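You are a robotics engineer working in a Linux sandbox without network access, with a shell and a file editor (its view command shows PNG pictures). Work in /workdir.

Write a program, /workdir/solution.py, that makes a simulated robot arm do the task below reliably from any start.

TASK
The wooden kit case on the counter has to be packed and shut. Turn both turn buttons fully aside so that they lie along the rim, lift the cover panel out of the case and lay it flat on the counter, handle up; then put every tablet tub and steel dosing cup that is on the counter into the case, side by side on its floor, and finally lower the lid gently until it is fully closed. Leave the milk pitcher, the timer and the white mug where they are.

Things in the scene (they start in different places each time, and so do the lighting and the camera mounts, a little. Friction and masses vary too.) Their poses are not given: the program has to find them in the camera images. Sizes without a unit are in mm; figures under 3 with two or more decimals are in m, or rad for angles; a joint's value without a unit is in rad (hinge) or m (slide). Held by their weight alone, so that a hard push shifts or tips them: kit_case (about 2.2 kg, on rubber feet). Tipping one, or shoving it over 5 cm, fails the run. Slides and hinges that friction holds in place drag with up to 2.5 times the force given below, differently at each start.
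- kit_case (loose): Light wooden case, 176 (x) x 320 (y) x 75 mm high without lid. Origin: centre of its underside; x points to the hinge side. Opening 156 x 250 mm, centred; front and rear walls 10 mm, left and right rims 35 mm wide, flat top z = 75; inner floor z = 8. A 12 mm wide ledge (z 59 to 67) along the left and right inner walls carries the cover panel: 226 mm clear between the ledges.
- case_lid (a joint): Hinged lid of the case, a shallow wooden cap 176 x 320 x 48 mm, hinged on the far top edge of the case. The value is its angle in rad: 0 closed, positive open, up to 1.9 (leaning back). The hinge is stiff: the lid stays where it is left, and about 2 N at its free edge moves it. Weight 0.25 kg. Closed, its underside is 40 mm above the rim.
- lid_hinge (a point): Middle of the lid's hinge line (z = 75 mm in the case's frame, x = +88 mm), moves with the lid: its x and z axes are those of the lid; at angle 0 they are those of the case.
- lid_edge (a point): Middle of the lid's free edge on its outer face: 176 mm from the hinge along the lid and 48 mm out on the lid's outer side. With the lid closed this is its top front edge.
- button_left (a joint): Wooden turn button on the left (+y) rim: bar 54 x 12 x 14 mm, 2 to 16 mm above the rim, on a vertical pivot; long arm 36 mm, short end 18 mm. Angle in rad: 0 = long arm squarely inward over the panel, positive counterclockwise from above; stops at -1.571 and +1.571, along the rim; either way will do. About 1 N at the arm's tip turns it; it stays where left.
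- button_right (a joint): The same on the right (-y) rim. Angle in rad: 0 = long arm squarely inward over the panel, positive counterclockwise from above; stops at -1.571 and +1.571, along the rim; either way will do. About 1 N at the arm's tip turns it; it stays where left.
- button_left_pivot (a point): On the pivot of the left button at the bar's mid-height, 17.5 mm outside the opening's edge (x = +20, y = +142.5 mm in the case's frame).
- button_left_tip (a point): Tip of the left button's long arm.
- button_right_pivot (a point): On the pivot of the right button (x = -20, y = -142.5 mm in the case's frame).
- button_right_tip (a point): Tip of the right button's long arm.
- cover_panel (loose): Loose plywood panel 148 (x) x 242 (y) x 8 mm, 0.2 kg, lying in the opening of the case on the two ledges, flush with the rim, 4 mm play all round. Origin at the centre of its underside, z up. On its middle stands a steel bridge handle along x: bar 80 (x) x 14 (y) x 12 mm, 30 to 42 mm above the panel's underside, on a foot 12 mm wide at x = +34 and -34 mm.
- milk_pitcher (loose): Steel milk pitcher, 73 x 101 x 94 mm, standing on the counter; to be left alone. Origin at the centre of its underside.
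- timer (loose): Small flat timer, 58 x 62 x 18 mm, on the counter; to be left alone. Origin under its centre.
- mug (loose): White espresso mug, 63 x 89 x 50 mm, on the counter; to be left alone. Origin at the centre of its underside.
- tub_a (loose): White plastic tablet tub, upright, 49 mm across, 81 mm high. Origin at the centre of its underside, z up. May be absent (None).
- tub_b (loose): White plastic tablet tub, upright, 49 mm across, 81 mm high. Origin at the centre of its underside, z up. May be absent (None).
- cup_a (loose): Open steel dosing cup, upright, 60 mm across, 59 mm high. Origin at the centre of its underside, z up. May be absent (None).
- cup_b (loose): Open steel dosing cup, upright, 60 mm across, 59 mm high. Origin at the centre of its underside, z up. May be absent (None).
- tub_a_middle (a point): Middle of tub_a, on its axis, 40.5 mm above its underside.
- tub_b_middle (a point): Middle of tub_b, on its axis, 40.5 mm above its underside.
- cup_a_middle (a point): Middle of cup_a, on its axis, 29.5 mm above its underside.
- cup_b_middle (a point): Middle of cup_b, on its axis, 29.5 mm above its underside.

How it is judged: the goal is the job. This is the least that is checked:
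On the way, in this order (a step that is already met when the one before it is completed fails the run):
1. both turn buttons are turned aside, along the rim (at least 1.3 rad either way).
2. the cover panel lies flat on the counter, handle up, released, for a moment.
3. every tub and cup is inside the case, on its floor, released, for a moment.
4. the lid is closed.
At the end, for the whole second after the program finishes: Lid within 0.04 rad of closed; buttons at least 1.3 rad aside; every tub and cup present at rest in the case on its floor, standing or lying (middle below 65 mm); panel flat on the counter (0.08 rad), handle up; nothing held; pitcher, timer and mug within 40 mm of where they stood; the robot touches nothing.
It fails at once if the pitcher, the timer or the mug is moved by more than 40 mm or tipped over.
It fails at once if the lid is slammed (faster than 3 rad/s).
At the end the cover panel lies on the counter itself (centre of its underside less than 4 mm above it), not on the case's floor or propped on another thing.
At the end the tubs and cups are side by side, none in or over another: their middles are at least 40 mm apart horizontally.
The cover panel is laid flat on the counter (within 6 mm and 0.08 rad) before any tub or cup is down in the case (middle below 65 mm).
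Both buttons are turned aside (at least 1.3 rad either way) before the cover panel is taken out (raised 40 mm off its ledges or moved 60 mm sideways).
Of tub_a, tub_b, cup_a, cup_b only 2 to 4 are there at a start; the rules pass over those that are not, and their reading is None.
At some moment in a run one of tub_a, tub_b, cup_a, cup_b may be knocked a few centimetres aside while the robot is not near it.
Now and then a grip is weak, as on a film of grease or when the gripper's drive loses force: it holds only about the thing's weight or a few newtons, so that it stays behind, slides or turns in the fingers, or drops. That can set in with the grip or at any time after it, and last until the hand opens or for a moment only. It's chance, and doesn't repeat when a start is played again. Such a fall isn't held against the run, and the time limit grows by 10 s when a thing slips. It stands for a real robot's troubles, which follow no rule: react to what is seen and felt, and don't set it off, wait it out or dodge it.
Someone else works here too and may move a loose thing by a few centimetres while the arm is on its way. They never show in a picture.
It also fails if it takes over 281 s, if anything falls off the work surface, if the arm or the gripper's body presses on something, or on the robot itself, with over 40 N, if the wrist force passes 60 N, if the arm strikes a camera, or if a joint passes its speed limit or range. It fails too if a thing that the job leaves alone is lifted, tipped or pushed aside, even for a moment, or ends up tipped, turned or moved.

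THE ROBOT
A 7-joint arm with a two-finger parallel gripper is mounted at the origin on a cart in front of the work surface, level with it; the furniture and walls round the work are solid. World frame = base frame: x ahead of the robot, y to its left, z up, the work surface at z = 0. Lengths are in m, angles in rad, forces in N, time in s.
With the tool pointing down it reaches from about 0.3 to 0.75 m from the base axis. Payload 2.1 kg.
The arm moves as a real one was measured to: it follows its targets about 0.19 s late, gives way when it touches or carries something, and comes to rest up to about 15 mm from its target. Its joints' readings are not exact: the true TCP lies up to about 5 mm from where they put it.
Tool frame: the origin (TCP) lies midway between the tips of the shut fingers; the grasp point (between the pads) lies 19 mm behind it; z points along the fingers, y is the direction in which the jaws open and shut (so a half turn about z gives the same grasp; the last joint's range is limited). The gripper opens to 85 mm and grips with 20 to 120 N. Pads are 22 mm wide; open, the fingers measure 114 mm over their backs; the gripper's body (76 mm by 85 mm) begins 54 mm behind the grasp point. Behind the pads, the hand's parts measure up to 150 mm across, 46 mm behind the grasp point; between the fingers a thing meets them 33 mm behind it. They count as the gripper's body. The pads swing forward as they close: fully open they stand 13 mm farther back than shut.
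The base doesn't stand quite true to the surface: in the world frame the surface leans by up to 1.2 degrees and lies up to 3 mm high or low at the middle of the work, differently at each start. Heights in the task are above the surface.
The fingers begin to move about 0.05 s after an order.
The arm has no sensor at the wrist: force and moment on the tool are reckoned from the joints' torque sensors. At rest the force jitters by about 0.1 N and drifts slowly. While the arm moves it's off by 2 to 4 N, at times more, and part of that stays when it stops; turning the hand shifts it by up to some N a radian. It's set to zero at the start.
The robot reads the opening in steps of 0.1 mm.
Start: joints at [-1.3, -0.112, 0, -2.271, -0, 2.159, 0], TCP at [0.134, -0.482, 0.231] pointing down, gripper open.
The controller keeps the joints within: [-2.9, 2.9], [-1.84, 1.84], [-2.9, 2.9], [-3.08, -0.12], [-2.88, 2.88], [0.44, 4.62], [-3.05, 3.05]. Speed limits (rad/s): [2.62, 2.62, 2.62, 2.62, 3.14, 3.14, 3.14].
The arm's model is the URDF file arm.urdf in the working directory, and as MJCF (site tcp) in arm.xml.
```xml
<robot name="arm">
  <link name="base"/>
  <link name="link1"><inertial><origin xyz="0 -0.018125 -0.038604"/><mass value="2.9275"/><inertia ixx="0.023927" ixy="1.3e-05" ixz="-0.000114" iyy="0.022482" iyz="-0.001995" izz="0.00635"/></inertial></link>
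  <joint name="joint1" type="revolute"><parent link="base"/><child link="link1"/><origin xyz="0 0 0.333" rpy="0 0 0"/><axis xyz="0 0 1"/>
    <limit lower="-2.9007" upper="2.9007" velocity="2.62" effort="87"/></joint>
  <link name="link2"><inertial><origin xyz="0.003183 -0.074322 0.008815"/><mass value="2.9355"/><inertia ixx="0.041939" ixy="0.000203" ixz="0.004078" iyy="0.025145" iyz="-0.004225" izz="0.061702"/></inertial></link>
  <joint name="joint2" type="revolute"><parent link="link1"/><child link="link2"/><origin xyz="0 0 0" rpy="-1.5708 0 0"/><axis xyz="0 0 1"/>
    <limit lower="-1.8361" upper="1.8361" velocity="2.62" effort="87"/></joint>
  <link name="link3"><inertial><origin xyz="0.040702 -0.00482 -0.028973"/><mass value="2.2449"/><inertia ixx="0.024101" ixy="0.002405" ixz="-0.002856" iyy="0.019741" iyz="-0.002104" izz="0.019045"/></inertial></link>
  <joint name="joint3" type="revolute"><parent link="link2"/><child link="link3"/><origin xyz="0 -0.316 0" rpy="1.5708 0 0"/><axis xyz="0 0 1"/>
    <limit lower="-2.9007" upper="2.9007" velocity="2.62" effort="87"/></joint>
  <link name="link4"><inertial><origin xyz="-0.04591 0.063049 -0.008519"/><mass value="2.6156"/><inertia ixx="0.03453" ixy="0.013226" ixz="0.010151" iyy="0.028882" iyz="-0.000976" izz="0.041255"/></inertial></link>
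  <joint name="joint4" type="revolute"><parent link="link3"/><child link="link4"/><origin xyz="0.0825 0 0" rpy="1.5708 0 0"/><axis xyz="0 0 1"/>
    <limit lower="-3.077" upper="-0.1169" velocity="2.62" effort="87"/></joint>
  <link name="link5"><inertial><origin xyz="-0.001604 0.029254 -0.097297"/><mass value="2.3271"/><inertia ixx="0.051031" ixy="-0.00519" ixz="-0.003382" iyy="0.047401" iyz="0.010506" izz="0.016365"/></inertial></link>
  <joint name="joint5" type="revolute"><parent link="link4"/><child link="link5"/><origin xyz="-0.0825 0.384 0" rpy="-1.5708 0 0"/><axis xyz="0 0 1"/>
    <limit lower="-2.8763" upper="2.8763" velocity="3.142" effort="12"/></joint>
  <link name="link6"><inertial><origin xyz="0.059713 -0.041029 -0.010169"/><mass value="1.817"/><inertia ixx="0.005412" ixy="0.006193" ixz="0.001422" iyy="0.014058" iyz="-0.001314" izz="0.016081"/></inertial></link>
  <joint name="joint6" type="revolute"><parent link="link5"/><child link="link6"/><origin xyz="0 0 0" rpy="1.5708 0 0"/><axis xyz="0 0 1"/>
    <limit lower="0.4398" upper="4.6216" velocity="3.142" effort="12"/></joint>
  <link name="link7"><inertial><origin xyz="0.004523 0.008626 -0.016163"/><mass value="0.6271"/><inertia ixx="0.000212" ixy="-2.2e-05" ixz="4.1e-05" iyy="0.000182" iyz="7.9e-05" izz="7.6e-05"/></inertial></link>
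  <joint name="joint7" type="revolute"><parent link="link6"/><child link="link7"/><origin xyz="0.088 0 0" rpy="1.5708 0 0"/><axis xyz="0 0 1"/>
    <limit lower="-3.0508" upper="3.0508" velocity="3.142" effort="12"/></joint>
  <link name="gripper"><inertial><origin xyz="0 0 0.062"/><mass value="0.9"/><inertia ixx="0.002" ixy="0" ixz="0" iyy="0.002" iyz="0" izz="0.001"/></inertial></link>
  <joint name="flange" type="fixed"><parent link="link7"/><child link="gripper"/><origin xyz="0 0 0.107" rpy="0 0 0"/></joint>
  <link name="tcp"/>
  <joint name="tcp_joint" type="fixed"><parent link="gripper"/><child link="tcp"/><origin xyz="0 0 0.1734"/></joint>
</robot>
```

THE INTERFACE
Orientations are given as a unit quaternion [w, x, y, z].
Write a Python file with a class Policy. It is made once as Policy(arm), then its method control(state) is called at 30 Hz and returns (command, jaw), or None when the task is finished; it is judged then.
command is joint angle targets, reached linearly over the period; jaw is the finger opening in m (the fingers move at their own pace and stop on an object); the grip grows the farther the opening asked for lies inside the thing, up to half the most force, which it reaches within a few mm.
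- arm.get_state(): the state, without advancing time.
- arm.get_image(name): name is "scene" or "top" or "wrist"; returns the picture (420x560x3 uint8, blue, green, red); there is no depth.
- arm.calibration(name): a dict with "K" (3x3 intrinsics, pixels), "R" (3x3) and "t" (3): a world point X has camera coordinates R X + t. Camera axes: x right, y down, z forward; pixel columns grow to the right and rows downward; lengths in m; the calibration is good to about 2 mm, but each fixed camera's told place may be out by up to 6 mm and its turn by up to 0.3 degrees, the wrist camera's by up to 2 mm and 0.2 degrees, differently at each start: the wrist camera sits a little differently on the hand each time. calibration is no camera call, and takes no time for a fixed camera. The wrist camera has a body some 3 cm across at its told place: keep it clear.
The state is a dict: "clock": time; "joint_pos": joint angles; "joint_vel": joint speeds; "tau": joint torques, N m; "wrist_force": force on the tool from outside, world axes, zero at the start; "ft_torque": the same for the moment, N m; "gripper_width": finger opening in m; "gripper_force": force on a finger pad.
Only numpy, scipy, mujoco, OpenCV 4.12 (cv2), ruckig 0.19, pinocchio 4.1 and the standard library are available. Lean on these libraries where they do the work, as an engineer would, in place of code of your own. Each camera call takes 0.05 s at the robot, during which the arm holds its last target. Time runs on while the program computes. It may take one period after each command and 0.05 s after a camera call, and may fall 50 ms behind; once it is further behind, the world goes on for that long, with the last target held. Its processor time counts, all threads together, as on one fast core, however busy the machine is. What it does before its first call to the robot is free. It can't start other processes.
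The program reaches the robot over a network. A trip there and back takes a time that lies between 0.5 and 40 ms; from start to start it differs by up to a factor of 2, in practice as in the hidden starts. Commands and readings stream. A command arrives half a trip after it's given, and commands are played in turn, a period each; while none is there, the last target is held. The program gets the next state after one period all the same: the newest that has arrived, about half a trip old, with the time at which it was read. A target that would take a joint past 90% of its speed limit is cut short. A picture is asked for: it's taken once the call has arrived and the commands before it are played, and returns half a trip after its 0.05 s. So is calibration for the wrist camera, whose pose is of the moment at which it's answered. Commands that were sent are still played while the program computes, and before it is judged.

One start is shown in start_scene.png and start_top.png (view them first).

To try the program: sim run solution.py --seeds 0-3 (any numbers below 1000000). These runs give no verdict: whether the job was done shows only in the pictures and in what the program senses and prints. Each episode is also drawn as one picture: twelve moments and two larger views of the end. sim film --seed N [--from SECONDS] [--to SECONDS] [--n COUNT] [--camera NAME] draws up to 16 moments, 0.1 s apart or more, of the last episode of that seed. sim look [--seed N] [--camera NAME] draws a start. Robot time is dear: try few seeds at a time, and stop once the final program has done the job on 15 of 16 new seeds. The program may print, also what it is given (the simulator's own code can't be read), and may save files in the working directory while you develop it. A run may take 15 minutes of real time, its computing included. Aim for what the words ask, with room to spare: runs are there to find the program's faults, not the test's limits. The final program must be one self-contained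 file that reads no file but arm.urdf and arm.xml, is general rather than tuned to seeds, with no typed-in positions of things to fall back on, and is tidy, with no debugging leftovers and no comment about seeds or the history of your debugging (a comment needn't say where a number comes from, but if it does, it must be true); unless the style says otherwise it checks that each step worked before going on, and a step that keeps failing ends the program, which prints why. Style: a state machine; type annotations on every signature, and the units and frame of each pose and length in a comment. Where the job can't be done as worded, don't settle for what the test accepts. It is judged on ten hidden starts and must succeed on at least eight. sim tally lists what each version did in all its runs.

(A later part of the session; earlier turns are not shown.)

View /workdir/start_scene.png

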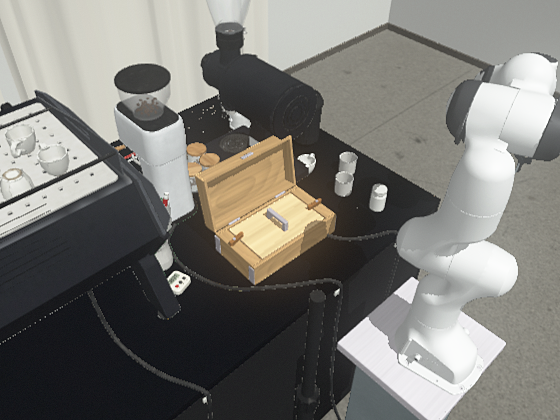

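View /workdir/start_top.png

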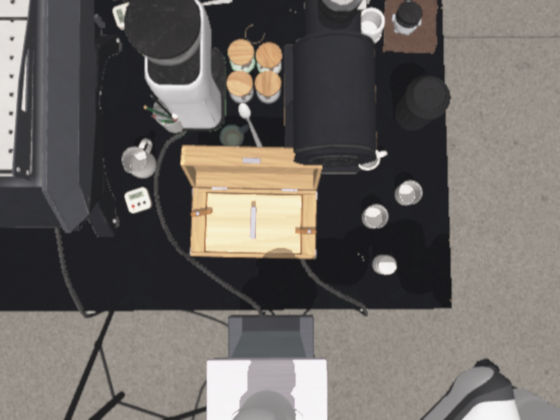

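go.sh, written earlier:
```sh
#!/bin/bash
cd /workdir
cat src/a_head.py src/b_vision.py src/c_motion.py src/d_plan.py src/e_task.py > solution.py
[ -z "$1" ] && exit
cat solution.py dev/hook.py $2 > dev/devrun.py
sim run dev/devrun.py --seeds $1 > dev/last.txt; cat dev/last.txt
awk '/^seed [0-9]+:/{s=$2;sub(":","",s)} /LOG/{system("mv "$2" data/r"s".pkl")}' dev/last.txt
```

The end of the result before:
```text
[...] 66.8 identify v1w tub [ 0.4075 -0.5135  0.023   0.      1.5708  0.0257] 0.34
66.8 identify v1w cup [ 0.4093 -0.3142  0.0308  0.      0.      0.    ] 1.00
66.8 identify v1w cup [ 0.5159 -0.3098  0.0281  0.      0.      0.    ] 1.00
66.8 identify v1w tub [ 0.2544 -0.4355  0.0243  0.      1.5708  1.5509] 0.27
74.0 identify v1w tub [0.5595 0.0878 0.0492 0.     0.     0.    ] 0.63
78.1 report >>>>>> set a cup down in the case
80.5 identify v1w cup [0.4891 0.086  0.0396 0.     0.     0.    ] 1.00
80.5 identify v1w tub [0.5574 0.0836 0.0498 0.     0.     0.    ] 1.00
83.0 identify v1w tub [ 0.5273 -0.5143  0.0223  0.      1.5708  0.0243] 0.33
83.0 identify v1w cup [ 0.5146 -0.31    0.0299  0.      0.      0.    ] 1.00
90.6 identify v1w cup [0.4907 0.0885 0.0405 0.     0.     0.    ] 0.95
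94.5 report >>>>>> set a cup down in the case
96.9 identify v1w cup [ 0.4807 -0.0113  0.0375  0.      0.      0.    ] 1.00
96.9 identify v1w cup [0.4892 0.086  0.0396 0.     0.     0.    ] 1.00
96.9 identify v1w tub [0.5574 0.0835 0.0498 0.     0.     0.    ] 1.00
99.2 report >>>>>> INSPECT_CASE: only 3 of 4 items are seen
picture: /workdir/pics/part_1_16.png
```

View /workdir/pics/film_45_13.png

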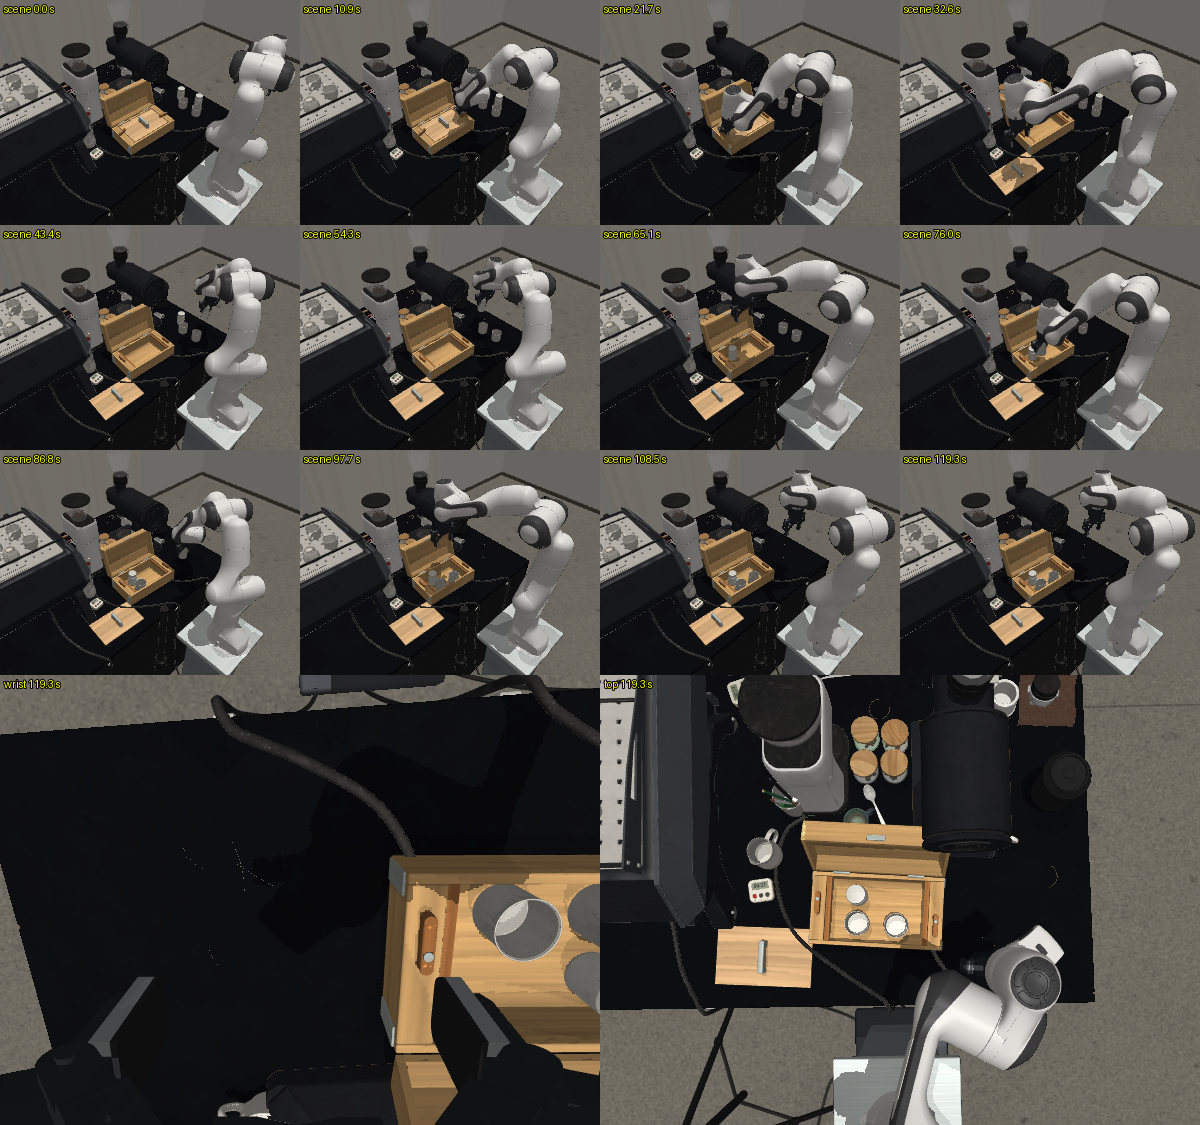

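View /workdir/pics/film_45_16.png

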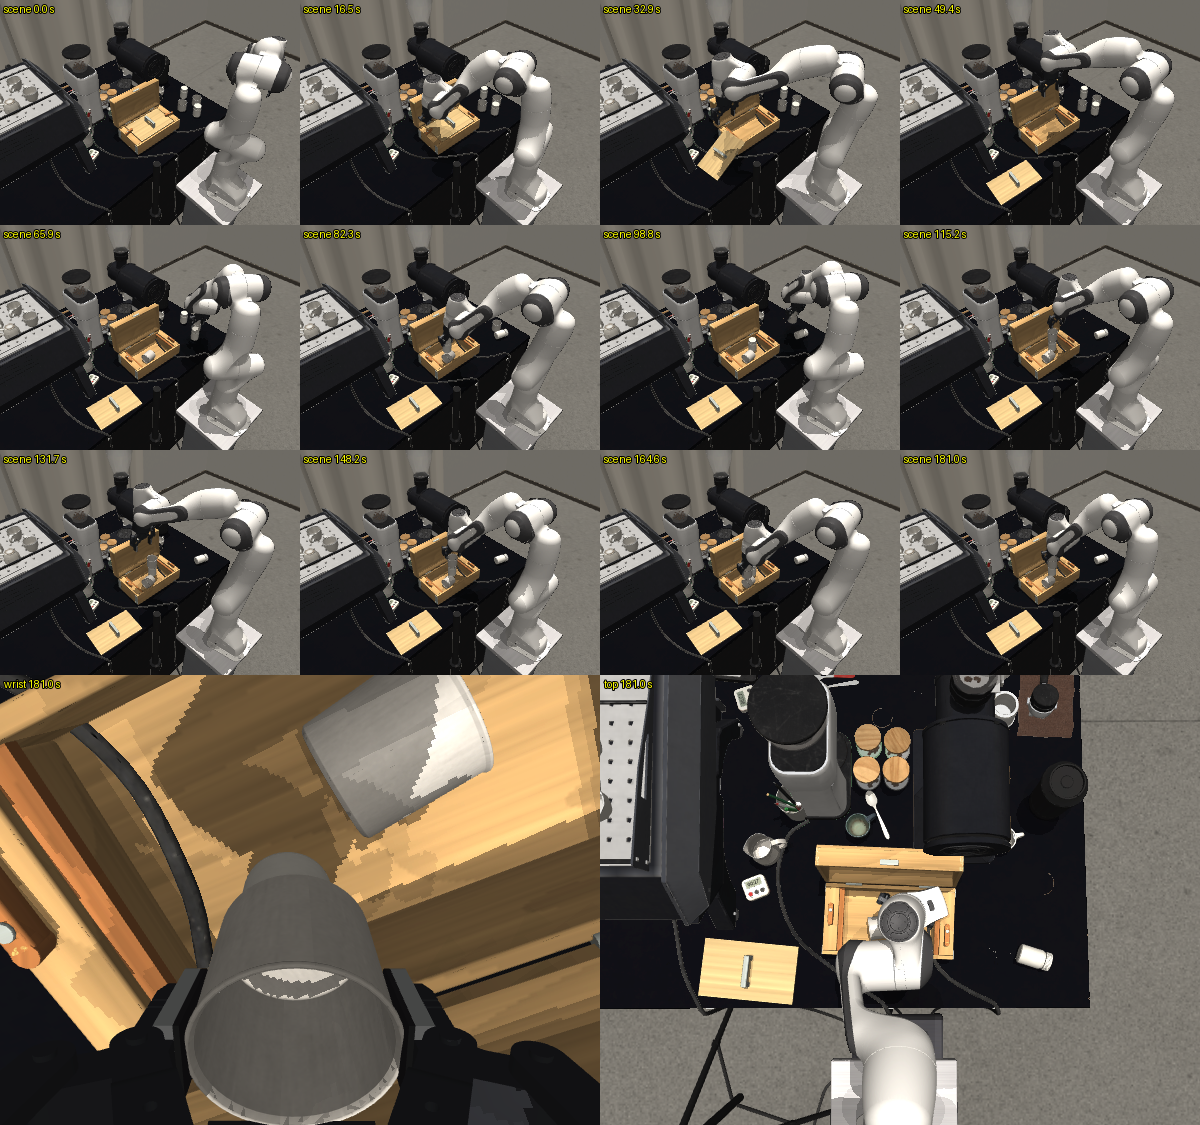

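```bash
cd /workdir && wc -l src/* && cat src/e_task.py
```

```bash
cd /workdir && cat src/d_plan.py; cat dev/inject.py dev/go.sh dev/hook.py
```

```text
   37 src/a_head.py
  470 src/b_vision.py
  186 src/c_motion.py
  188 src/d_plan.py
  635 src/e_task.py
 1516 total
# -------------------------------------------------------------------------------------- task

UP = np.array([0.0, 0.0, 1.0])
NEAR, REACH = 0.25, 0.79    # m from the base axis: things are sought this far ahead, and no farther
CLEAR_Z = 0.112             # m, case frame: what is carried passes over the case at this height
PUSH_Z = RIM_Z + 0.0065     # m, case frame: the TCP's height when it pushes a button
OVER_CASE = np.array([0.0, 0.0, 0.285, 0, 0, 0])        # hand poses to look from, case frame
BESIDE_CASE = np.array([-0.1, -0.25, 0.3, 0, 0, 0])
SURE, LIKELY = 0.8, 0.55    # fit scores
ASIDE = 1.47                # rad, the least turn accepted of a button
SQUEEZE = 0.009             # m, the jaws are asked this far into what they grip
WEAK_GRIP = 20.0            # N on a pad; a sound grip gives about 60
ATTEMPTS = 5                # setbacks of one step that end the program


class State(Enum):
    SURVEY = auto()
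    TURN_BUTTONS = auto()
    GRASP_PANEL = auto()
    LAY_PANEL = auto()
    CHECK_PANEL = auto()
    INSPECT_CASE = auto()
    PICK_ITEM = auto()
    STOW_ITEM = auto()
    CLOSE_LID = auto()
    DONE = auto()


class Setback(Exception):
    """A step did not work. The machine goes on in `resume`, or tries the same state again."""

    def __init__(self, reason: str, resume: State | None = None) -> None:
        super().__init__(reason)
        self.resume = resume


class Policy:
    def __init__(self, arm: Any) -> None:
        self.arm = arm
        self.robot = Robot()
        self.case: Case | None = None
        self.spot: Array | None = None          # the panel pose to lay it down in
        self.panel: Array | None = None         # the panel's pose, once it has been gripped
        self.wanted = 0                         # how many tubs and cups there are
        self.others: list[Column] = []          # the pale things that are to be left alone
        self.stowed: list[Item] = []
        self.loose: list[Item] = []             # on the counter, as the fixed cameras last saw them
        self.item: Item | None = None           # the one to pick next
        self.grasp: Grasp | None = None
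        self.grip_width = 0.0                   # m, the opening when the jaws closed on something
        self.machine = self.run()

    def control(self, state: dict[str, Any]) -> tuple[Array, float] | None:
        self.robot.sense(state)
        try:
            next(self.machine)
        except StopIteration:
            return None
        return self.robot.command()

    def run(self) -> Steps[None]:
        """The state machine: each handler does its step and returns the next state."""
        handlers = {State.SURVEY: self.survey, State.TURN_BUTTONS: self.turn_buttons,
                    State.GRASP_PANEL: self.grasp_panel, State.LAY_PANEL: self.lay_panel,
                    State.CHECK_PANEL: self.check_panel, State.INSPECT_CASE: self.inspect_case,
                    State.PICK_ITEM: self.pick_item, State.STOW_ITEM: self.stow_item,
                    State.CLOSE_LID: self.close_lid}
        state, setbacks = State.SURVEY, Counter()
        while state is not State.DONE:
            try:
                state = yield from handlers[state]()
            except Setback as setback:
                self.report(f"{state.name}: {setback}")
                stage = (state, len(self.stowed))
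                setbacks[stage] += 1
                if setbacks[stage] >= ATTEMPTS:
                    self.report(f"giving up: {state.name} failed {ATTEMPTS} times")
                    return
                state = setback.resume or state
                yield from self.robot.wait(0.3)
        self.report(f"done: {len(self.stowed)} items packed, lid closed")

    def report(self, message: str) -> None:
        print(f"{self.robot.state['clock']:6.1f} s  {message}")

    # Seeing

    def look(self, name: str) -> View:
        """A picture from a camera, with the robot masked."""
        image, told = self.arm.get_image(name), self.arm.calibration(name)
        view = View(image, *(np.asarray(told[key], float) for key in "KRt"),
                    slop=0.0 if name == "wrist" else 3.0, hidden=np.zeros(image.shape[:2], np.uint8))
        robot = self.robot
        for solid in finger_solids(robot.pose, robot.width) if name == "wrist" else robot.solids():
            view.hide(solid)
        return view

    def look_from(self, pose: Array, jaw: float = JAW_OPEN) -> Steps[View]:
        """The wrist picture from a hand pose, with the jaws at an opening (m)."""
        yield from self.travel(pose, jaw)
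        yield from self.robot.settle(0.006)
        return self.look("wrist")

    def look_down_from(self, x: float, y: float, lean: float = 0.0) -> Steps[View]:
        """The wrist picture from high over a world x, y (m), at a lean (rad), but neither behind
        the case's middle nor far to either side, where tall machines stand."""
        pose = np.array([min(x, self.case.pose[0]), self.inboard(y), OVER_CASE[2], 0, -lean, 0])
        return (yield from self.look_from(pose))

    def inboard(self, y: float) -> float:
        """A world y (m) for the raised hand, limited to the free space on either side of the case."""
        return self.case.pose[1] + np.clip(y - self.case.pose[1], -0.42, 0.25)

    def look_at_case(self, y: float = 0.0) -> Steps[View]:
        """The wrist picture from over the case, at case y (m); brings the case's pose up to date."""
        view = yield from self.look_from(compose(self.case.pose, OVER_CASE + [0, y, 0, 0, 0, 0]))
        self.track_case(view)
        return view

    def track_case(self, view: View) -> None:
        """Follow the case over the counter. A poor fit leaves its pose as it was."""
        for reach in (0.008, 0.045):
            case, score = fit_case(self.case, [reach, reach, 0, 0, 0, 3 * reach, 0], [view], reach)
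            if score > LIKELY:
                self.case = case
                return

    def track_stowed(self, view: View) -> None:
        """Update the stowed items from a wrist picture: one may have been knocked, or hidden."""
        seen = [identify([view], pixel, self.ground(point)) for pixel, point, _ in self.patches(view)
                if self.case.surrounds(point)]
        seen = distinct([item for item in seen if item.score > 0.65])
        moves = np.array([[np.linalg.norm(new.pose[:2] - old.pose[:2]) + (new.kind is not old.kind)
                           for old in self.stowed] for new in seen]).reshape(len(seen), len(self.stowed))
        matched = [old for new, old in zip(*linear_sum_assignment(moves)) if moves[new, old] < 0.09]
        self.stowed = seen + [item for index, item in enumerate(self.stowed) if index not in matched]

    def ground(self, point: Array) -> float:
        """World height (m) of the case's floor or the counter, whichever is under a world point."""
        return self.case.counter_z(point) + (FLOOR_Z if self.case.surrounds(point) else 0.0)

    def patches(self, view: View) -> list[tuple[Array, Array, float]]:
        """Pixel, world point (m) and radius (m) of the pale patches within reach in a picture."""
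        height = self.case.pose[2] + 0.05
        found = [(pixel, view.lift(pixel, height), radius) for pixel, radius in pale_blobs(view, height)]
        return [patch for patch in found if self.reachable(patch[1])]

    def reachable(self, point: Array) -> bool:
        """Whether a world point (m) is ahead of the robot, within reach, and not behind the lid."""
        x, y, _ = to_local(self.case.pose, point)
        behind = x > CASE_HALF[0] and abs(y) < CASE_HALF[1]
        return point[0] > NEAR and np.hypot(*point[:2]) < REACH and not behind

    def left_alone(self, point: Array) -> bool:
        """Whether a world point (m) is on the laid panel or on a thing to be left alone."""
        if self.panel is not None and np.all(np.abs(to_local(self.panel, point)[:2]) < PANEL_HALF + 0.01):
            return True
        return any(np.linalg.norm(point[:2] - other.centre) < other.radius for other in self.others)

    def counter_patches(self, top: View, scene: View, lying: bool = True) -> list[tuple[Item, float]]:
        """Each new pale thing that the fixed cameras see beside the case: the tub or cup that
        fits it best, and the radius (m) of its patch."""
        for solid in case_solids(np.r_[self.case.pose, self.case.lid]):
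            scene.hide(solid)
        return [(identify([top, scene], pixel, self.ground(point), lying), radius)
                for pixel, point, radius in self.patches(top)
                if not self.case.surrounds(point) and not self.left_alone(point)]

    def loose_items(self) -> list[Item]:
        """What may be tubs and cups on the counter: sure ones first, then those with room
        for the fingers, tubs before cups, near before far."""
        found = self.counter_patches(self.look("top"), self.look("scene"))
        items = [item for item, _ in found if item.score > 0.45]
        columns = [item_column(item) for item in items]

        def cramped(index: int) -> bool:
            obstacles = case_columns(self.case) + columns[:index] + columns[index + 1:]
            return plan_grasp(items[index], obstacles).gap < 0.003

        ranks = [(item.score < 0.6, cramped(index), item.kind is CUP, item.pose[0])
                 for index, item in enumerate(items)]
        return [items[index] for index in sorted(range(len(items)), key=ranks.__getitem__)]

    def is_mug(self, view: View, item: Item) -> bool:
        """Whether the mug's taper fits a wrist picture better than the item taken to be there."""
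        mug = fit_resting(MUG, [view], view.project(item.pose[:3]), self.ground(item.pose))
        margin = 0.1 if item.score > 0.75 else -0.05     # from straight above, a cup fits both
        return item.score < 0.9 and mug.score > item.score + margin

    def held_pose(self, view: View) -> Array:
        """The held item's pose in the hand frame: as it was, unless a wrist picture clearly
        shows otherwise."""
        hand, corners = self.robot.pose, self.grasp.kind.corners
        view = replace(view, hidden=np.zeros_like(view.hidden))     # the item is before the fingers

        def attempt(spread: Sequence[float], reach: float) -> tuple[Array, float]:
            return fit(lambda p: [to_world(hand, to_world(p, corners))], self.grasp.held, spread,
                       [view], Finish.PALE, reach)

        near, near_score = attempt([0.001, 0.001, 0.001, 0, 0.01, 0], 0.003)
        far, far_score = attempt([0.005, 0.002, 0.015, 0, 0.2, 0], 0.015)
        if far_score > max(near_score + 0.15, LIKELY):
            return far
        return near if near_score > LIKELY else self.grasp.held

    # Moving

    def go(self, waypoints: Sequence[Array], speed: float = FAST, carrying: bool = False) -> Steps[None]:
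        """Move through hand poses, expecting to touch nothing and to keep what is carried."""
        if not (yield from self.robot.move(waypoints, speed, abort=self.lost if carrying else None)):
            if not (carrying and self.lost()):
                raise Setback("bumped into something")

    def route(self, goal: Array, height: float) -> list[Array]:
        """Hand poses that lead to `goal` at no less than a world height (m), in front of the lid."""
        start = self.robot.target
        ends = [raised(pose, max(pose[2], height)) for pose in (start, goal)]
        (x0, y0, _), (x1, y1, _) = (to_local(self.case.pose, pose[:3]) for pose in ends)
        gates = []
        for y in np.array([-0.25, 0.25]) * (1 if y1 > y0 else -1):
            if min(y0, y1) < y < max(y0, y1):
                share = (y - y0) / (y1 - y0)
                gate = ends[0] + share * (ends[1] - ends[0])
                gate[:2] = to_world(self.case.pose, [min(x0 + share * (x1 - x0), -0.015), y, 0.0])[:2]
                if min(abs(y0), abs(y1)) < 0.25:
                    gate[3:] = ends[int(abs(y1) < abs(y0))][3:]
                gates.append(gate)
        return [ends[0], *gates, ends[1], goal]

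    def travel(self, goal: Array, jaw: float) -> Steps[None]:
        """Take the empty hand to a pose over everything, and the jaws to an opening (m)."""
        height = self.case.pose[2] + 0.14
        if self.robot.target[2] < height - 0.02:
            yield from self.go([raised(self.robot.target, height)], CARRY)
        self.robot.jaw = jaw
        yield from self.go(self.route(goal, height))

    def touch_down(self, goal: Array, limit: float) -> Steps[None]:
        """Lower the hand gently to a pose, or until it bears `limit` (N)."""
        yield from self.robot.press([goal], TOUCH, limit, UP)

    def grip(self, width: float, resume: State) -> Steps[None]:
        """Close the jaws on something of a known width (m)."""
        opening = self.robot.jaw
        yield from self.robot.set_jaw(width - SQUEEZE)
        self.grip_width = self.robot.width
        if abs(self.grip_width - width) > 0.005:
            yield from self.robot.set_jaw(opening)
            raise Setback(f"the jaws closed to {self.grip_width * 1000:.0f} mm, not {width * 1000:.0f}", resume)

    def lift(self, height: float, speed: float, resume: State) -> Steps[None]:
        """Raise what is gripped, the TCP to a world height (m). If the grip is felt to weaken on
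        the way, put the thing back rather than let it fall from higher up."""
        robot, start = self.robot, self.robot.target
        if not (yield from robot.move([raised(start, height)], speed, abort=self.weak)):
            reason = "the grip weakened" if self.weak() else "the lift was hindered"
            yield from self.put_back(start)
            raise Setback(reason, resume)

    def put_back(self, pose: Array) -> Steps[None]:
        """Lower what is still in the jaws toward the hand pose it was gripped in, and let go."""
        if not self.lost():
            yield from self.robot.press([pose], 0.05, 4.0, UP)
        yield from self.robot.set_jaw(self.grip_width + 0.014)

    def weak(self) -> bool:
        """Whether the pads have lost their force."""
        return self.robot.state["gripper_force"] < WEAK_GRIP

    def lost(self) -> bool:
        """Whether what was gripped has left the jaws."""
        return self.robot.width < self.robot.jaw + 0.002

    # States

    def survey(self) -> Steps[State]:
        """Find the case, count the tubs and cups, and choose a place for the panel."""
        top, scene = self.look("top"), self.look("scene")
        self.case, score = find_case(top, scene)
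        if score < LIKELY:
            raise Setback("no open case is seen")
        self.others = []
        patches = self.counter_patches(top, scene, lying=False)
        suspects = [item for item, _ in patches if item.score > 0.6]
        self.spot = plan_panel_spot(top, self.case, suspects)

        items, unseen = [], []       # the fixed cameras only suggest: the wrist camera decides
< truncated lines 294-384 >
...ot."""
        robot, case = self.robot, self.case
        hang = BAR_Z - 0.016     # m, from the TCP down to the panel's underside
        goal = raised(self.spot, case.counter_z(self.spot) + hang)
        goal[3:5] = case.pose[3:5]
        start, height = robot.target, case.pose[2] + CLEAR_Z + hang
        if np.linalg.norm(start[:2] - goal[:2]) < 0.03:
            height = start[2] + 0.02
        yield from self.lift(height, SLOW, State.CHECK_PANEL)
        path = [raised(goal, height), raised(goal, goal[2] + 0.012)]
        if case.surrounds(start[:3]):       # draw it away from the lid before turning it
            sideways = 0.4 * to_local(case.pose, goal[:3])[1]
            path.insert(0, np.r_[to_world(case.pose, [-0.03, sideways, 0.0])[:2], height, start[3:]])
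        yield from self.go(path[:-1], CARRY, carrying=True)
        if not self.lost():
            yield from self.go(path[-1:], 0.15, carrying=True)
        if self.lost():
            self.panel = np.r_[robot.pose[:3], 0.0, 0.0, 0.0]
            raise Setback("the panel slipped out of the fingers", State.CHECK_PANEL)
        yield from self.touch_down(raised(goal, goal[2] - 0.014), 5.0)
        yield from robot.set_jaw(0.045)
        self.panel = self.spot
        return State.CHECK_PANEL

    def check_panel(self) -> Steps[State]:
        """Find the panel near where it was let go: it must lie flat on the counter."""
        case = self.case
        near = case.pose if self.panel is None else self.panel
        views = [(yield from self.look_down_from(near[0], near[1]))]
        y = self.robot.target[1]
        views.append((yield from self.look_down_from(near[0], y - np.copysign(0.08, y))))
        panel, score = find_panel(views, case)
        if score < LIKELY:
            self.panel = np.r_[(near[:3] + self.spot[:3]) / 2, 0.0, 0.0, 0.0]
            raise Setback("the panel is not seen")
        self.panel = panel
        board, score = fit(board_solids, panel, [0.005, 0.005, 0.01, 0.1, 0.1, 0.05], views, Finish.WOOD, 0.015)
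        corners = board_solids(board)[0][::2]
        gaps = [corner[2] - case.counter_z(corner) for corner in corners]
        flat = np.ptp(gaps) < 0.012 and abs(np.mean(gaps)) < 0.012
        if score > LIKELY and flat and not case.surrounds(board):
            self.panel = board
            self.report("the panel lies flat on the counter")
            return State.INSPECT_CASE
        raise Setback("the panel is not flat on the counter", State.GRASP_PANEL)

    def inspect_case(self) -> Steps[State]:
        """See what is properly in the case, and choose the next thing to pick."""
        view = yield from self.look_at_case()
        self.loose = self.loose_items()
        self.stowed, misplaced = self.sort_contents((yield from self.see_contents(view)))
        if misplaced:
            self.item = misplaced[0]
            return State.PICK_ITEM
        if len(self.stowed) >= self.wanted:
            self.loose = [item for item in self.loose if item.score > 0.6]
            if not self.loose:
                self.report(f"{len(self.stowed)} items are in the case, none on the counter")
                for turn, score in (find_button(view, self.case, side) for side in (RIGHT, LEFT)):
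                    if score > LIKELY and abs(turn) < ASIDE:
                        raise Setback("a button has been knocked back", State.TURN_BUTTONS)
                return State.CLOSE_LID
        if not self.loose:       # the arm may be hiding one
            yield from self.look_from(compose(self.case.pose, BESIDE_CASE))
            self.loose = self.loose_items()
        if not self.loose:
            raise Setback(f"only {len(self.stowed)} of {self.wanted} items are seen")
        self.item = self.make_room(self.loose[0])
        return State.PICK_ITEM

    def see_contents(self, view: View) -> Steps[list[Item]]:
        """The things in or on the case, from the wrist picture over it and a second if in doubt."""
        floor = self.ground(self.case.pose)
        pixels = [pixel for pixel, _, _ in self.patches(view)
                  if self.case.surrounds(view.lift(pixel, floor + RIM_Z + 0.02))]
        inside = [identify([view], pixel, floor) for pixel in pixels]
        if any(item.score < SURE for item in inside):
            views = [view, (yield from self.look_at_case(0.07))]
            for index, pixel in enumerate(pixels):
                if inside[index].score < SURE:
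                    resting, propped = identify(views, pixel, floor), identify_propped(views, pixel, floor)
                    inside[index] = propped if propped.score > resting.score + 0.1 else resting
        return distinct([item for item in inside if item.score > 0.4])

    def make_room(self, item: Item) -> Item:
        """The item itself if there is room for it, else a stray in the case to set right first."""
        walls = case_columns(self.case)
        if plan_slot(self.case, plan_grasp(item, walls), self.stowed)[2] > 0.001:
            return item
        strays = []
        for stray in self.stowed:
            rest = [other for other in self.stowed if other is not stray]
            grasp = plan_grasp(stray, walls + [item_column(other) for other in rest])
            slot, _, gap = plan_slot(self.case, grasp, rest)
            gain = off_slot(stray.kind, to_local(self.case.pose, stray.pose[:3])) - off_slot(stray.kind, slot)
            if grasp.gap > 0.0 and gap > 0.001 and gain > 0.015:
                strays.append((gain, stray, rest))
        if strays:
            _, item, self.stowed = max(strays, key=lambda option: option[0])
        return item

    def sort_contents(self, seen: Sequence[Item]) -> tuple[list[Item], list[Item]]:
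        """Split the things seen over the case into those on its floor and those not."""
        stowed, misplaced = [], []
        for item in seen:
            local = to_local(self.case.pose, item.corners)
            down = local[:, 2].min() < FLOOR_Z + 0.012 and local[:, 2].max() < RIM_Z + 0.03
            if down and np.all(np.abs(local.mean(axis=0)[:2]) < CAVITY_HALF):
                stowed.append(item)
            elif item.score > LIKELY and self.case.surrounds(item.pose):
                misplaced.append(item)
        return stowed, misplaced

    def sight_item(self) -> Steps[tuple[Item, list[Column]]]:
        """Find the chosen item with the wrist camera; return it and the obstacles round it."""
        case, expected = self.case, self.item
        obstacles = case_columns(case) + self.others
        outlook = compose(plan_grasp(expected, obstacles).pose, np.array([-0.03, 0, 0, 0, 0, 0]))
        outlook[1:3] = self.inboard(outlook[1]), case.pose[2] + 0.2
        view = yield from self.look_from(outlook)
        seen = [identify([view], pixel, self.ground(point)) for pixel, point, _ in self.patches(view)
                if not self.left_alone(point)]
        if case.surrounds(expected.pose):
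            item = fit_item(expected, [0.003, 0.003, 0.003, 0.05, 0.05, 0], [view], 0.008)
            neighbours = self.stowed
        else:
            near = [one for one in seen if np.linalg.norm(one.pose[:2] - expected.pose[:2]) < 0.1
                    and one.score > LIKELY and not self.is_mug(view, one)]
            if not near:
                if len(self.stowed) >= self.wanted:
                    self.others.append(Column(expected.pose[:2], 0.0, (0, 0), 0.04, 0.1))
                raise Setback("no tub or cup is where one was seen", State.INSPECT_CASE)
            item = min(near, key=lambda one: np.linalg.norm(one.pose[:2] - expected.pose[:2]))
            neighbours = [one for one in seen if one.score > 0.4]
            neighbours += [one for one in self.loose if not view.shows(view.project(one.corners)).all()]
        return item, obstacles + [item_column(one) for one in neighbours
                                  if np.linalg.norm(one.pose[:3] - item.pose[:3]) > 0.035]

    def pick_item(self) -> Steps[State]:
        """Plan a grasp of the chosen item, look once more from just above it, and grip it."""
        robot, case = self.robot, self.case
        item, obstacles = yield from self.sight_item()
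        grasp = plan_grasp(item, obstacles)
        if grasp.gap < -0.002 and not item.upright:
            yield from self.drag(item, plan_drag(item, obstacles), grasp.pose[5])
            raise Setback(f"the lying {item.kind.name} had to be drawn clear first", State.INSPECT_CASE)
        hover = max(item.corners[:, 2].max() + 0.03, case.pose[2] + 0.12)
        view = yield from self.look_from(raised(grasp.pose, hover), grasp.opening)
        close = fit_item(item, [0.01, 0.01, 0.003, 0, 0, 0 if item.upright else 0.1], [view], 0.012)
        if close.score < 0.7 * min(item.score, 0.7) or np.linalg.norm(close.pose[:2] - item.pose[:2]) > 0.012:
            raise Setback(f"the {item.kind.name} has moved", State.INSPECT_CASE)
        grasp.pose[:3] += close.pose[:3] - item.pose[:3]
        yield from self.go([raised(grasp.pose, robot.target[2])], SLOW)
        if not (yield from robot.move([grasp.pose], 0.1, 7.0, UP)):
            raise Setback(f"the fingers met something over the {item.kind.name}", State.INSPECT_CASE)
        yield from robot.settle(0.002)
        grasp.held[:3] = to_local(robot.pose, close.pose[:3]) * [1, 0, 1]
        self.grasp = grasp
        yield from self.grip(2 * item.kind.radius - 0.001, State.INSPECT_CASE)
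        return State.STOW_ITEM

    def drag(self, item: Item, shift: Array, yaw: float) -> Steps[None]:
        """Draw a lying item by a world shift (m), the shut fingertips on top of it at a yaw (rad)."""
        robot = self.robot
        top = np.r_[item.pose[:2], item.corners[:, 2].max(), 0.0, 0.0, yaw]
        yield from self.travel(raised(top, self.case.pose[2] + 0.14), jaw=0.0)
        yield from self.go([raised(top, top[2] + 0.012)], SLOW)
        yield from self.touch_down(raised(top, top[2] - 0.012), 3.0)
        start = raised(robot.target, robot.target[2] - 0.004)
        yield from robot.press([start, start + np.r_[shift, 0, 0, 0]], TOUCH, 8.0, -shift / np.linalg.norm(shift))

    def stow_item(self) -> Steps[State]:
        """Carry the gripped item to a free place in the case and set it down."""
        robot, grasp = self.robot, self.grasp
        slot, _, _ = plan_slot(self.case, grasp, self.stowed)
        beside = [-0.025, -np.copysign(0.045, slot[1]), CLEAR_Z]     # from here the slot is in view
        entry = resting_pose(grasp, to_world(self.case.pose, beside), self.case.pose[5])
        start = robot.target
        yield from self.lift(max(entry[2], start[2] + 0.02), 0.15, State.INSPECT_CASE)
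        yield from robot.settle(0.006)
        held = self.held_pose(self.look("wrist"))
        slid = np.linalg.norm(held[:3] - grasp.held[:3]) > 0.012 or abs(held[4] - grasp.held[4]) > 0.25
        grasp.held = held
        if slid:
            yield from self.put_back(start)
            raise Setback(f"the {grasp.kind.name} slid in the fingers and was put back", State.INSPECT_CASE)

        yield from self.carry(self.route(entry, entry[2]), CARRY)
        yield from robot.settle(0.006)
        view = self.look("wrist")
        grasp.held = self.held_pose(view)
        view.hide(to_world(robot.pose, to_world(grasp.held, grasp.kind.corners)))
        self.track_case(view)
        self.track_stowed(view)
        slot, yaw, _ = plan_slot(self.case, grasp, self.stowed)
        yield from self.set_down(to_world(self.case.pose, slot), self.case.pose[5] + yaw)
        self.report(f"set a {grasp.kind.name} down in the case")
        return State.INSPECT_CASE

    def carry(self, waypoints: Sequence[Array], speed: float) -> Steps[None]:
        """Move the gripped item through hand poses."""
        yield from self.go(waypoints, speed, carrying=True)
        if self.lost():
            raise Setback(f"the {self.grasp.kind.name} slipped out of the fingers", State.INSPECT_CASE)

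    def set_down(self, place: Array, yaw: float) -> Steps[None]:
        """Lower the gripped item onto a world point (m), with the hand at a yaw (rad); let go."""
        robot = self.robot
        goal = resting_pose(self.grasp, place, yaw)
        height = max(robot.target[2], goal[2] + CLEAR_Z - FLOOR_Z)
        yield from self.carry([raised(robot.target, height), raised(goal, height)], 0.15)
        yield from robot.settle(0.002)
        if (yield from robot.move([raised(goal, goal[2] + 0.010)], 0.1, 6.0, UP, self.lost)):
            yield from self.touch_down(raised(goal, goal[2] - 0.008), 3.5)
        if robot.pose[2] - goal[2] > 0.02 and not self.lost() and not self.grasp.blocked:
            self.grasp.blocked = True
            raise Setback(f"something is in the {self.grasp.kind.name}'s way")
        yield from robot.set_jaw(self.grip_width + 0.010)

    def close_lid(self) -> Steps[State]:
        """Draw the lid over by its outer face, press it shut, and look that it stays so."""
        robot = self.robot
        view = yield from self.look_from(compose(self.case.pose, OVER_CASE))
        self.measure_lid()
        self.track_case(view)
        case = self.case
        start = lid_push(case, case.lid, 0.014)
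        over = max(start[2] + 0.05, robot.target[2])
        robot.jaw = 0.0
        yield from self.go([raised(robot.target, over), raised(start, over)], CARRY)
        yield from robot.settle(0.003)
        if not (yield from robot.move([start], SLOW, 6.0, UP)):
            yield from self.go([raised(robot.target, over)], SLOW)
            raise Setback("the fingers did not get behind the lid")
        angles = np.linspace(case.lid, 0.0, 24)
        yield from robot.move([lid_push(case, angle, 0.0) for angle in angles], SLOW)
        shut = lid_push(case, 0.0, 0.0)
        if robot.pose[2] < shut[2] + 0.03:
            yield from self.touch_down(lid_push(case, 0.0, -0.012), 4.0)
        ajar = robot.pose[2] - shut[2]
        yield from self.go([raised(robot.target, max(case.pose[2] + 0.3, robot.target[2] + 0.05))], CARRY)
        yield from self.look_from(compose(case.pose, BESIDE_CASE))
        self.case.lid = 0.0
        score = self.measure_lid()
        if ajar > 0.004 or self.case.lid > 0.08 or score < LIKELY:
            raise Setback(f"the lid feels {ajar * 1000:.0f} mm ajar and is seen at {self.case.lid:.2f} rad")
        return State.DONE

    def measure_lid(self) -> float:
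        """Bring the lid's angle up to date, whatever it is now; return the fit's score."""
        views = [self.look(name) for name in ("wrist", "scene", "top")]
        fits = []
        for angle in (self.case.lid, *np.linspace(0.2, 1.8, 9)):
            fits.append(fit_case(replace(self.case, lid=angle), [0.002, 0.002, 0, 0, 0, 0.01, 0.2], views, 0.02))
            if fits[-1][1] > SURE:
                break
        self.case, score = max(fits, key=lambda found: found[1])
        return score
```

```text
# ---------------------------------------------------------------------------------- planning

LEAN = 0.2                  # rad, by which the hand leans back, to keep the wrist off the open lid
GRIP_DEPTH = 0.038          # m, of the TCP below a standing item's top
FINGER_HALF = np.array([0.011, 0.009])    # m, hand frame: half the shut fingertips' size, x and y


@dataclass
class Column:
    """An obstacle: a rounded rectangle in plan, solid from the counter up to `top`."""
    centre: Array           # m, world x and y
    yaw: float              # rad
    half: Sequence[float]   # m, half the rectangle's sides, before rounding
    radius: float           # m, of the rounding
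    top: float              # m, world height

    def distance(self, points: Array) -> Array:
        """From world points (m); negative inside."""
        cos, sin = np.cos(self.yaw), np.sin(self.yaw)
        over = np.abs((points[..., :2] - self.centre) @ [[cos, -sin], [sin, cos]]) - self.half
        plan = np.linalg.norm(np.maximum(over, 0), axis=-1) + np.minimum(over.max(axis=-1), 0) - self.radius
        above = points[..., 2] - self.top
        return np.hypot(np.maximum(plan, 0), np.maximum(above, 0)) + np.minimum(np.maximum(plan, above), 0)


def item_column(item: Item) -> Column:
    """The room that a tub or cup takes up."""
    axis, kind = item.axis, item.kind
    half = (np.hypot(*axis[:2]) * kind.height / 2, 0.0 if item.upright else kind.radius)
    return Column(item.pose[:2], np.arctan2(axis[1], axis[0]), half,
                  kind.radius if item.upright else 0.0, item.corners[:, 2].max())


def case_columns(case: Case) -> list[Column]:
    """The case's walls, ledges, turned buttons and open lid."""
    (x, y), (inner_x, inner_y) = CASE_HALF, CAVITY_HALF
    parts = [((-x, -inner_x), (-y, y), RIM_Z), ((inner_x, x), (-y, y), RIM_Z),
             ((x, x + 0.1), (-y, y), RIM_Z + LID_LENGTH)]
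    for side in (LEFT, RIGHT):
        parts += [((-x, x), (side * inner_y, side * y), LEDGE_Z), ((-x, x), (side * 0.125, side * y), RIM_Z),
                  (side * PIVOT[0] + np.array([-0.036, 0.018]), (side * 0.136, side * 0.149), BUTTON_Z)]
    tops = [to_world(case.pose, [np.mean(xs), np.mean(ys), top]) for xs, ys, top in parts]
    return [Column(top[:2], case.pose[5], (np.ptp(xs) / 2, np.ptp(ys) / 2), 0.0, top[2])
            for top, (xs, ys, _) in zip(tops, parts)]


def hand_spheres(opening: float) -> Array:
    """Spheres [x, y, z, radius] (m, hand frame) that stand for the hand at a jaw opening (m)."""
    spheres = [[0, 0, 0.115, 0.045], [0, 0, 0.21, 0.05],     # gripper body, wrist
               [-0.072, 0, 0.142, 0.025], [0.045, -0.045, 0.205, 0.03]]    # camera, the wrist's boss
    for side, x in product((-1, 1), (-1, 1)):
        spheres += [[x * 0.005, side * (opening / 2 + 0.007), z, 0.0075] for z in (0.012, 0.03)]
        spheres += [[x * 0.008, side * (opening / 2 + 0.012), 0.052, 0.012],
                    [x * 0.008, side * (opening / 4 + 0.041), 0.075, 0.013]]
    return np.array(spheres)


def clearance(points: Array, radii: Array | float, obstacles: Sequence[Column]) -> Array:
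    """The least gap (m) to the obstacles of each set of spheres (world centres and radii, m)."""
    return np.min([(column.distance(points) - radii).min(axis=-1) for column in obstacles], axis=0)


@dataclass
class Grasp:
    """How a tub or cup is gripped."""
    kind: Kind
    pose: Array             # of the hand
    held: Array             # the item's pose in the hand frame
    opening: float          # m, of the jaws on the way in
    gap: float              # m, between the hand and the nearest obstacle
    blocked: bool = False   # whether setting the item down has been given up once already


def plan_grasp(item: Item, obstacles: Sequence[Column]) -> Grasp:
    """The grasp from above, across the item's axis, that keeps the hand clearest."""
    axis, kind = item.axis * np.sign(item.axis[2] + 1e-9), item.kind
    natural = 0.5 * np.arctan2(item.pose[1], item.pose[0])
    if axis[2] > 0.97:
        yaws = natural + np.linspace(-1.3, 1.3, 27)
    else:
        yaws = [natural + (np.arctan2(axis[1], axis[0]) - natural + np.pi / 2) % np.pi - np.pi / 2]
    rise = axis * (kind.height / 2 - GRIP_DEPTH) if item.upright else np.array([0, 0, -0.016])
    options = []
    for yaw, play, lean in product(yaws, (0.024, 0.014), (LEAN, 0.0)):
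        pose = np.r_[item.pose[:3] + rise, 0.0, -lean, yaw]
        pose[:3] += rotation(pose)[:, 0] * 0.016 * np.tan(lean)     # the pads' middle meets the axis
        opening = min(2 * kind.radius + play, JAW_OPEN)
        spheres = hand_spheres(opening)
        gap = float(clearance(to_world(pose, spheres[:, :3]), spheres[:, 3], obstacles))
        along = axis @ rotation(pose)
        held = np.r_[to_local(pose, item.pose[:3]), 0.0, np.arctan2(along[0], along[2]), 0.0]
        merit = min(gap, 0.014) + 0.4 * play + 0.03 * lean - 0.003 * abs(yaw - natural)
        options.append((merit, Grasp(kind, pose, held, opening, gap)))
    return max(options, key=lambda option: option[0])[1]


def plan_drag(item: Item, obstacles: Sequence[Column]) -> Array:
    """The world shift (m) of a lying item after which it can be gripped best."""
    shifts = [0.04 * np.array([np.cos(a), np.sin(a), 0.0]) for a in np.arange(12) * np.pi / 6]

    def room(shift: Array) -> float:
        moved = replace(item, pose=item.pose + np.r_[shift, 0, 0, 0])
        return min(plan_grasp(moved, obstacles).gap, float(clearance(moved.corners, 0.0, obstacles)))

    return max(shifts, key=room)


def resting_pose(grasp: Grasp, place: Array, yaw: float) -> Array:
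    """The hand pose, at a yaw (rad), that rests the held item on a world point (m)."""
    squared = np.round((grasp.held[4] + grasp.pose[4]) / (np.pi / 2)) * np.pi / 2
    pose = np.array([0, 0, 0, 0, np.clip(squared - grasp.held[4], -0.35, 0.1), yaw])
    middle = to_world(pose, grasp.held[:3])
    lowest = to_world(pose, to_world(grasp.held, grasp.kind.corners))[:, 2].min()
    pose[:3] = place - [middle[0], middle[1], lowest]
    return pose


def off_slot(kind: Kind, points: Array) -> Array:
    """How far (m) case-frame points are from the usual places: cups in front, the taller tubs behind."""
    return np.hypot(points[..., 0] - (0.037 if kind is TUB else -0.032), np.abs(points[..., 1]) - 0.052)


def plan_slot(case: Case, grasp: Grasp, stowed: Sequence[Item]) -> tuple[Array, float, float]:
    """Where to set the held item down: a point (m) and a hand yaw (rad) in the case frame, and
    the gap (m) left there."""
    obstacles = case_columns(case) + [item_column(item) for item in stowed]
    slots = box(np.arange(-0.048, 0.049, 0.004), np.arange(-0.084, 0.085, 0.004), (FLOOR_Z,))
    detour = off_slot(grasp.kind, slots) - 0.01 * slots[:, 1]
    spheres = hand_spheres(2 * grasp.kind.radius + 0.010)
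    body = to_world(grasp.held, grasp.kind.corners[::2])
    options = []
    for yaw in (0.0, -0.4, 0.4, -0.8, 0.8, -np.pi / 2, np.pi / 2):
        pose = resting_pose(grasp, np.zeros(3), case.pose[5] + yaw)
        points = to_world(case.pose, slots)[:, None] + to_world(pose, np.vstack([spheres[:, :3], body]))
        gaps = clearance(points, np.r_[spheres[:, 3], np.zeros(len(body))], obstacles)
        merits = np.minimum(gaps, 0.008) - 0.03 * detour - 0.002 * abs(yaw)
        best = np.argmax(merits)
        options.append((merits[best], slots[best], yaw, gaps[best]))
        if gaps[best] > 0.008:
            break
    return max(options, key=lambda option: option[0])[1:]


def plan_panel_spot(top: View, case: Case, items: Sequence[Item]) -> Array:
    """A panel pose on the barest stretch of dark counter near the case."""
    cell = 0.004
    xs, ys = case.pose[0] + np.arange(-0.3, 0.2, cell), case.pose[1] + np.arange(-0.6, 0.6, cell)
    points = box(xs, ys, (case.pose[2],)).reshape(len(xs), len(ys), 3)
    pixels = top.project(points)
    grey = sample(top.colour[..., 1], pixels)
    marks = cv2.morphologyEx(grey, cv2.MORPH_GRADIENT, np.ones((3, 3))) > 12      # cables, dark edges
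    taken = (grey > 95) | ~top.shows(pixels)
    for column in case_columns(case):
        taken |= column.distance(points) < 0.02
    for item in items:
        taken |= item_column(item).distance(points) < 0.07
    clutter = cv2.GaussianBlur((marks + 4.0 * taken).astype(np.float32), (0, 0), 0.008 / cell)
    awkward = 0.03 * np.linalg.norm(points - case.pose[:3], axis=2)
    awkward += np.maximum(np.abs(np.linalg.norm(points, axis=2) - 0.5) - 0.1, 0.0)
    patch = box(*[np.arange(-40, 41) * cell] * 2, (0.0,)).reshape(81, 81, 3)
    options = []
    for yaw in np.linspace(-0.4, 0.4, 9):
        inside = np.all(np.abs(to_local(np.array([0, 0, 0, 0, 0, yaw]), patch)[..., :2]) < PANEL_HALF, axis=2)
        cost = cv2.filter2D(clutter, -1, (inside / inside.sum()).astype(np.float32)) + awkward + 0.005 * abs(yaw)
        best = np.unravel_index(np.argmin(cost), cost.shape)
        options.append((cost[best], np.r_[points[best], 0.0, 0.0, yaw]))
    return min(options, key=lambda option: option[0])[1]


def button_push(case: Case, side: int, turn: float, gap: float, height: float) -> Array:
    """The hand pose with the shut fingertips `gap` (m) behind a button's long arm, when that is at
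    `turn` (rad), and the TCP at `height` (m, case frame)."""
    reach = FINGER_HALF @ np.abs([np.cos(turn), np.sin(turn)])
    point = button_point(side, turn, 0.024, -(0.006 + reach + gap))
    return compose(case.pose, np.r_[point, height, 0.0, -LEAN, 0.0])


def lid_push(case: Case, angle: float, gap: float) -> Array:
    """The hand pose with the shut fingertips `gap` (m) behind the lid's outer face near its free
    edge, when the lid is at `angle` (rad). The left half of the edge has the most headroom."""
    edge = replace(case, lid=angle).lid_point(LID_LENGTH, 0.07, LID_DEPTH)
    pose = compose(case.pose, np.array([0, 0, 0, 0, -LEAN, 0]))
    slope = min(angle, np.pi / 2 - LEAN)     # the tips lie on the face, or hook over the edge
    offset = Rotation.from_euler("y", slope).apply([0.022, 0.0, gap])    # m, case frame, from the edge
    pose[:3] = edge + rotation(case.pose) @ offset + FINGER_HALF[0] * rotation(pose)[:, 0]
    return pose


# dev only: let go of the load at a random moment
_rng=np.random.default_rng(_t.time_ns()%10**9); _I=dict(at=None,n=0,panel=0,armed=False)
_c2=Policy.control
def control2(self,st):
    r=_c2(self,st)
    if r is None: return r
    t=st['clock']; holding=st['gripper_force']>30 and st['gripper_width']>.008
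    if holding and not _I['armed'] and not (_I['at'] and t<_I['at']+1):
        _I['armed']=True; _I['at']=None; _I['w']=st['gripper_width']
        if _I['w']<.02:
            if _I['panel']<PANEL_DROPS: _I['panel']+=1; _I['at']=t+_rng.uniform(*PANEL_T)
        elif _I['n']<ITEM_DROPS and _rng.random()<.75: _I['n']+=1; _I['at']=t+_rng.uniform(*ITEM_T)
        _I['dur']=_rng.choice([.1,.135,.35,.35])
        if _I['at']: print('       inject at %.1f for %.2f'%(_I['at'],_I['dur']))
    if r[1]>st['gripper_width']+.004: _I['armed']=False
    if _I['at'] and _I['at']<t<_I['at']+_I['dur']: return r[0],_I['w']+.002
    return r
Policy.control=control2
PANEL_DROPS=1;PANEL_T=(2.0,2.7);ITEM_DROPS=3;ITEM_T=(1.5,3.4)
#!/bin/bash
cd /workdir
cat src/a_head.py src/b_vision.py src/c_motion.py src/d_plan.py src/e_task.py > solution.py
[ -z "$1" ] && exit
cat solution.py dev/hook.py $2 > dev/devrun.py
sim run dev/devrun.py --seeds $1 > dev/last.txt; cat dev/last.txt
awk '/^seed [0-9]+:/{s=$2;sub(":","",s)} /^ *LOG/{system("mv "$2" data/r"s".pkl")}' dev/last.txt


# ---- development hook
import pickle, time as _t, os
_LOG={'views':[],'ticks':[],'ev':[]}
_look=Policy.look
def look(self,name):
    v=_look(self,name); _LOG['views'].append((self.robot.state['clock'],name,cv2.imencode('.png',v.image)[1],v.K,v.R,v.t,v.slop,cv2.imencode('.png',v.hidden)[1],self.robot.pose,self.robot.width,None if self.case is None else np.r_[self.case.pose,self.case.lid])); return v
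Policy.look=look
np.set_printoptions(suppress=True,precision=4,linewidth=200)
def _wrap(obj,name,fmt):
    f=obj[name] if isinstance(obj,dict) else getattr(obj,name)
    def g(*a,**k):
        r=f(*a,**k); _LOG['ev'].append('%.1f %s %s'%(_LOG['ticks'][-1][0]['clock'] if _LOG['ticks'] else 0,name,fmt(a,r))); return r
    obj.__setitem__(name,g) if isinstance(obj,dict) else setattr(obj,name,g)
G=globals()
_it=lambda a,r:'%s %s %.2f'%(r.kind.name,r.pose,r.score)
_wrap(G,'identify',lambda a,r:'v%d%s '%(len(a[0]),'w' if a[0][0].slop==0 else 't')+_it(a,r));_wrap(G,'identify_propped',_it)
_wrap(G,'fit_case',lambda a,r:'%s %.3f %.2f'%(r[0].pose,r[0].lid,r[1]));_wrap(G,'find_button',lambda a,r:'%.2f %.2f'%r)
_wrap(G,'fit_resting',lambda a,r:_it(a,r)) if 0 else None
_wrap(G,'find_panel',lambda a,r:r);_wrap(G,'plan_panel_spot',lambda a,r:r);_wrap(G,'plan_slot',lambda a,r:r)
_wrap(G,'plan_grasp',lambda a,r:(r.pose,r.opening,round(r.gap,4)));_wrap(Policy,'held_pose',lambda a,r:r-a[0].grasp.held)
_wrap(Policy,'report',lambda a,r:'>>>>>> '+a[1])
_fit=fit
def fit(shape,*a):
    r=_fit(shape,*a)
    if 'held_pose' in shape.__qualname__: _LOG['ev'].append('   held %s %.2f'%(r[0]-a[0],r[1]))
    if shape in (handle_solids,board_solids): _LOG['ev'].append('   %s %s %.2f'%(shape.__name__,r[0],r[1]))
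    return r
_td=Policy.touch_down
def td(self,goal,limit):
    f=self.robot.force; r=yield from _td(self,goal,limit); _LOG['ev'].append('%.1f touch above goal %.1f  local %s dF %s'%(self.robot.state['clock'],(self.robot.pose[2]-goal[2])*1000,to_local(self.case.pose,self.robot.pose[:3]),self.robot.force-f)); return r
Policy.touch_down=td
_ctl=Policy.control
def control(self,st):
    try: r=_ctl(self,st)
    except Exception:
        import traceback; traceback.print_exc(file=__import__('sys').stdout); r=None
    if r is not None and st['clock']>275: r=None
    if r is None:
        fn='/workdir/data/run_%d.pkl'%(_t.time_ns()//1000%10**10); pickle.dump(_LOG,open(fn,'wb')); print('LOG',fn)
    else: _LOG['ticks'].append((st,self.robot.target.copy(),r[1]))
    return r
Policy.control=control
_im=Policy.is_mug
def im_(self,v,it):
    r=_im(self,v,it); m=fit_resting(MUG,[v],v.project(it.pose[:3]),self.ground(it.pose)); _LOG['ev'].append('   mugtest %s %s %.2f vs %.2f'%(r,it.pose[:2],it.score,m.score)); return r
Policy.is_mug=im_
```

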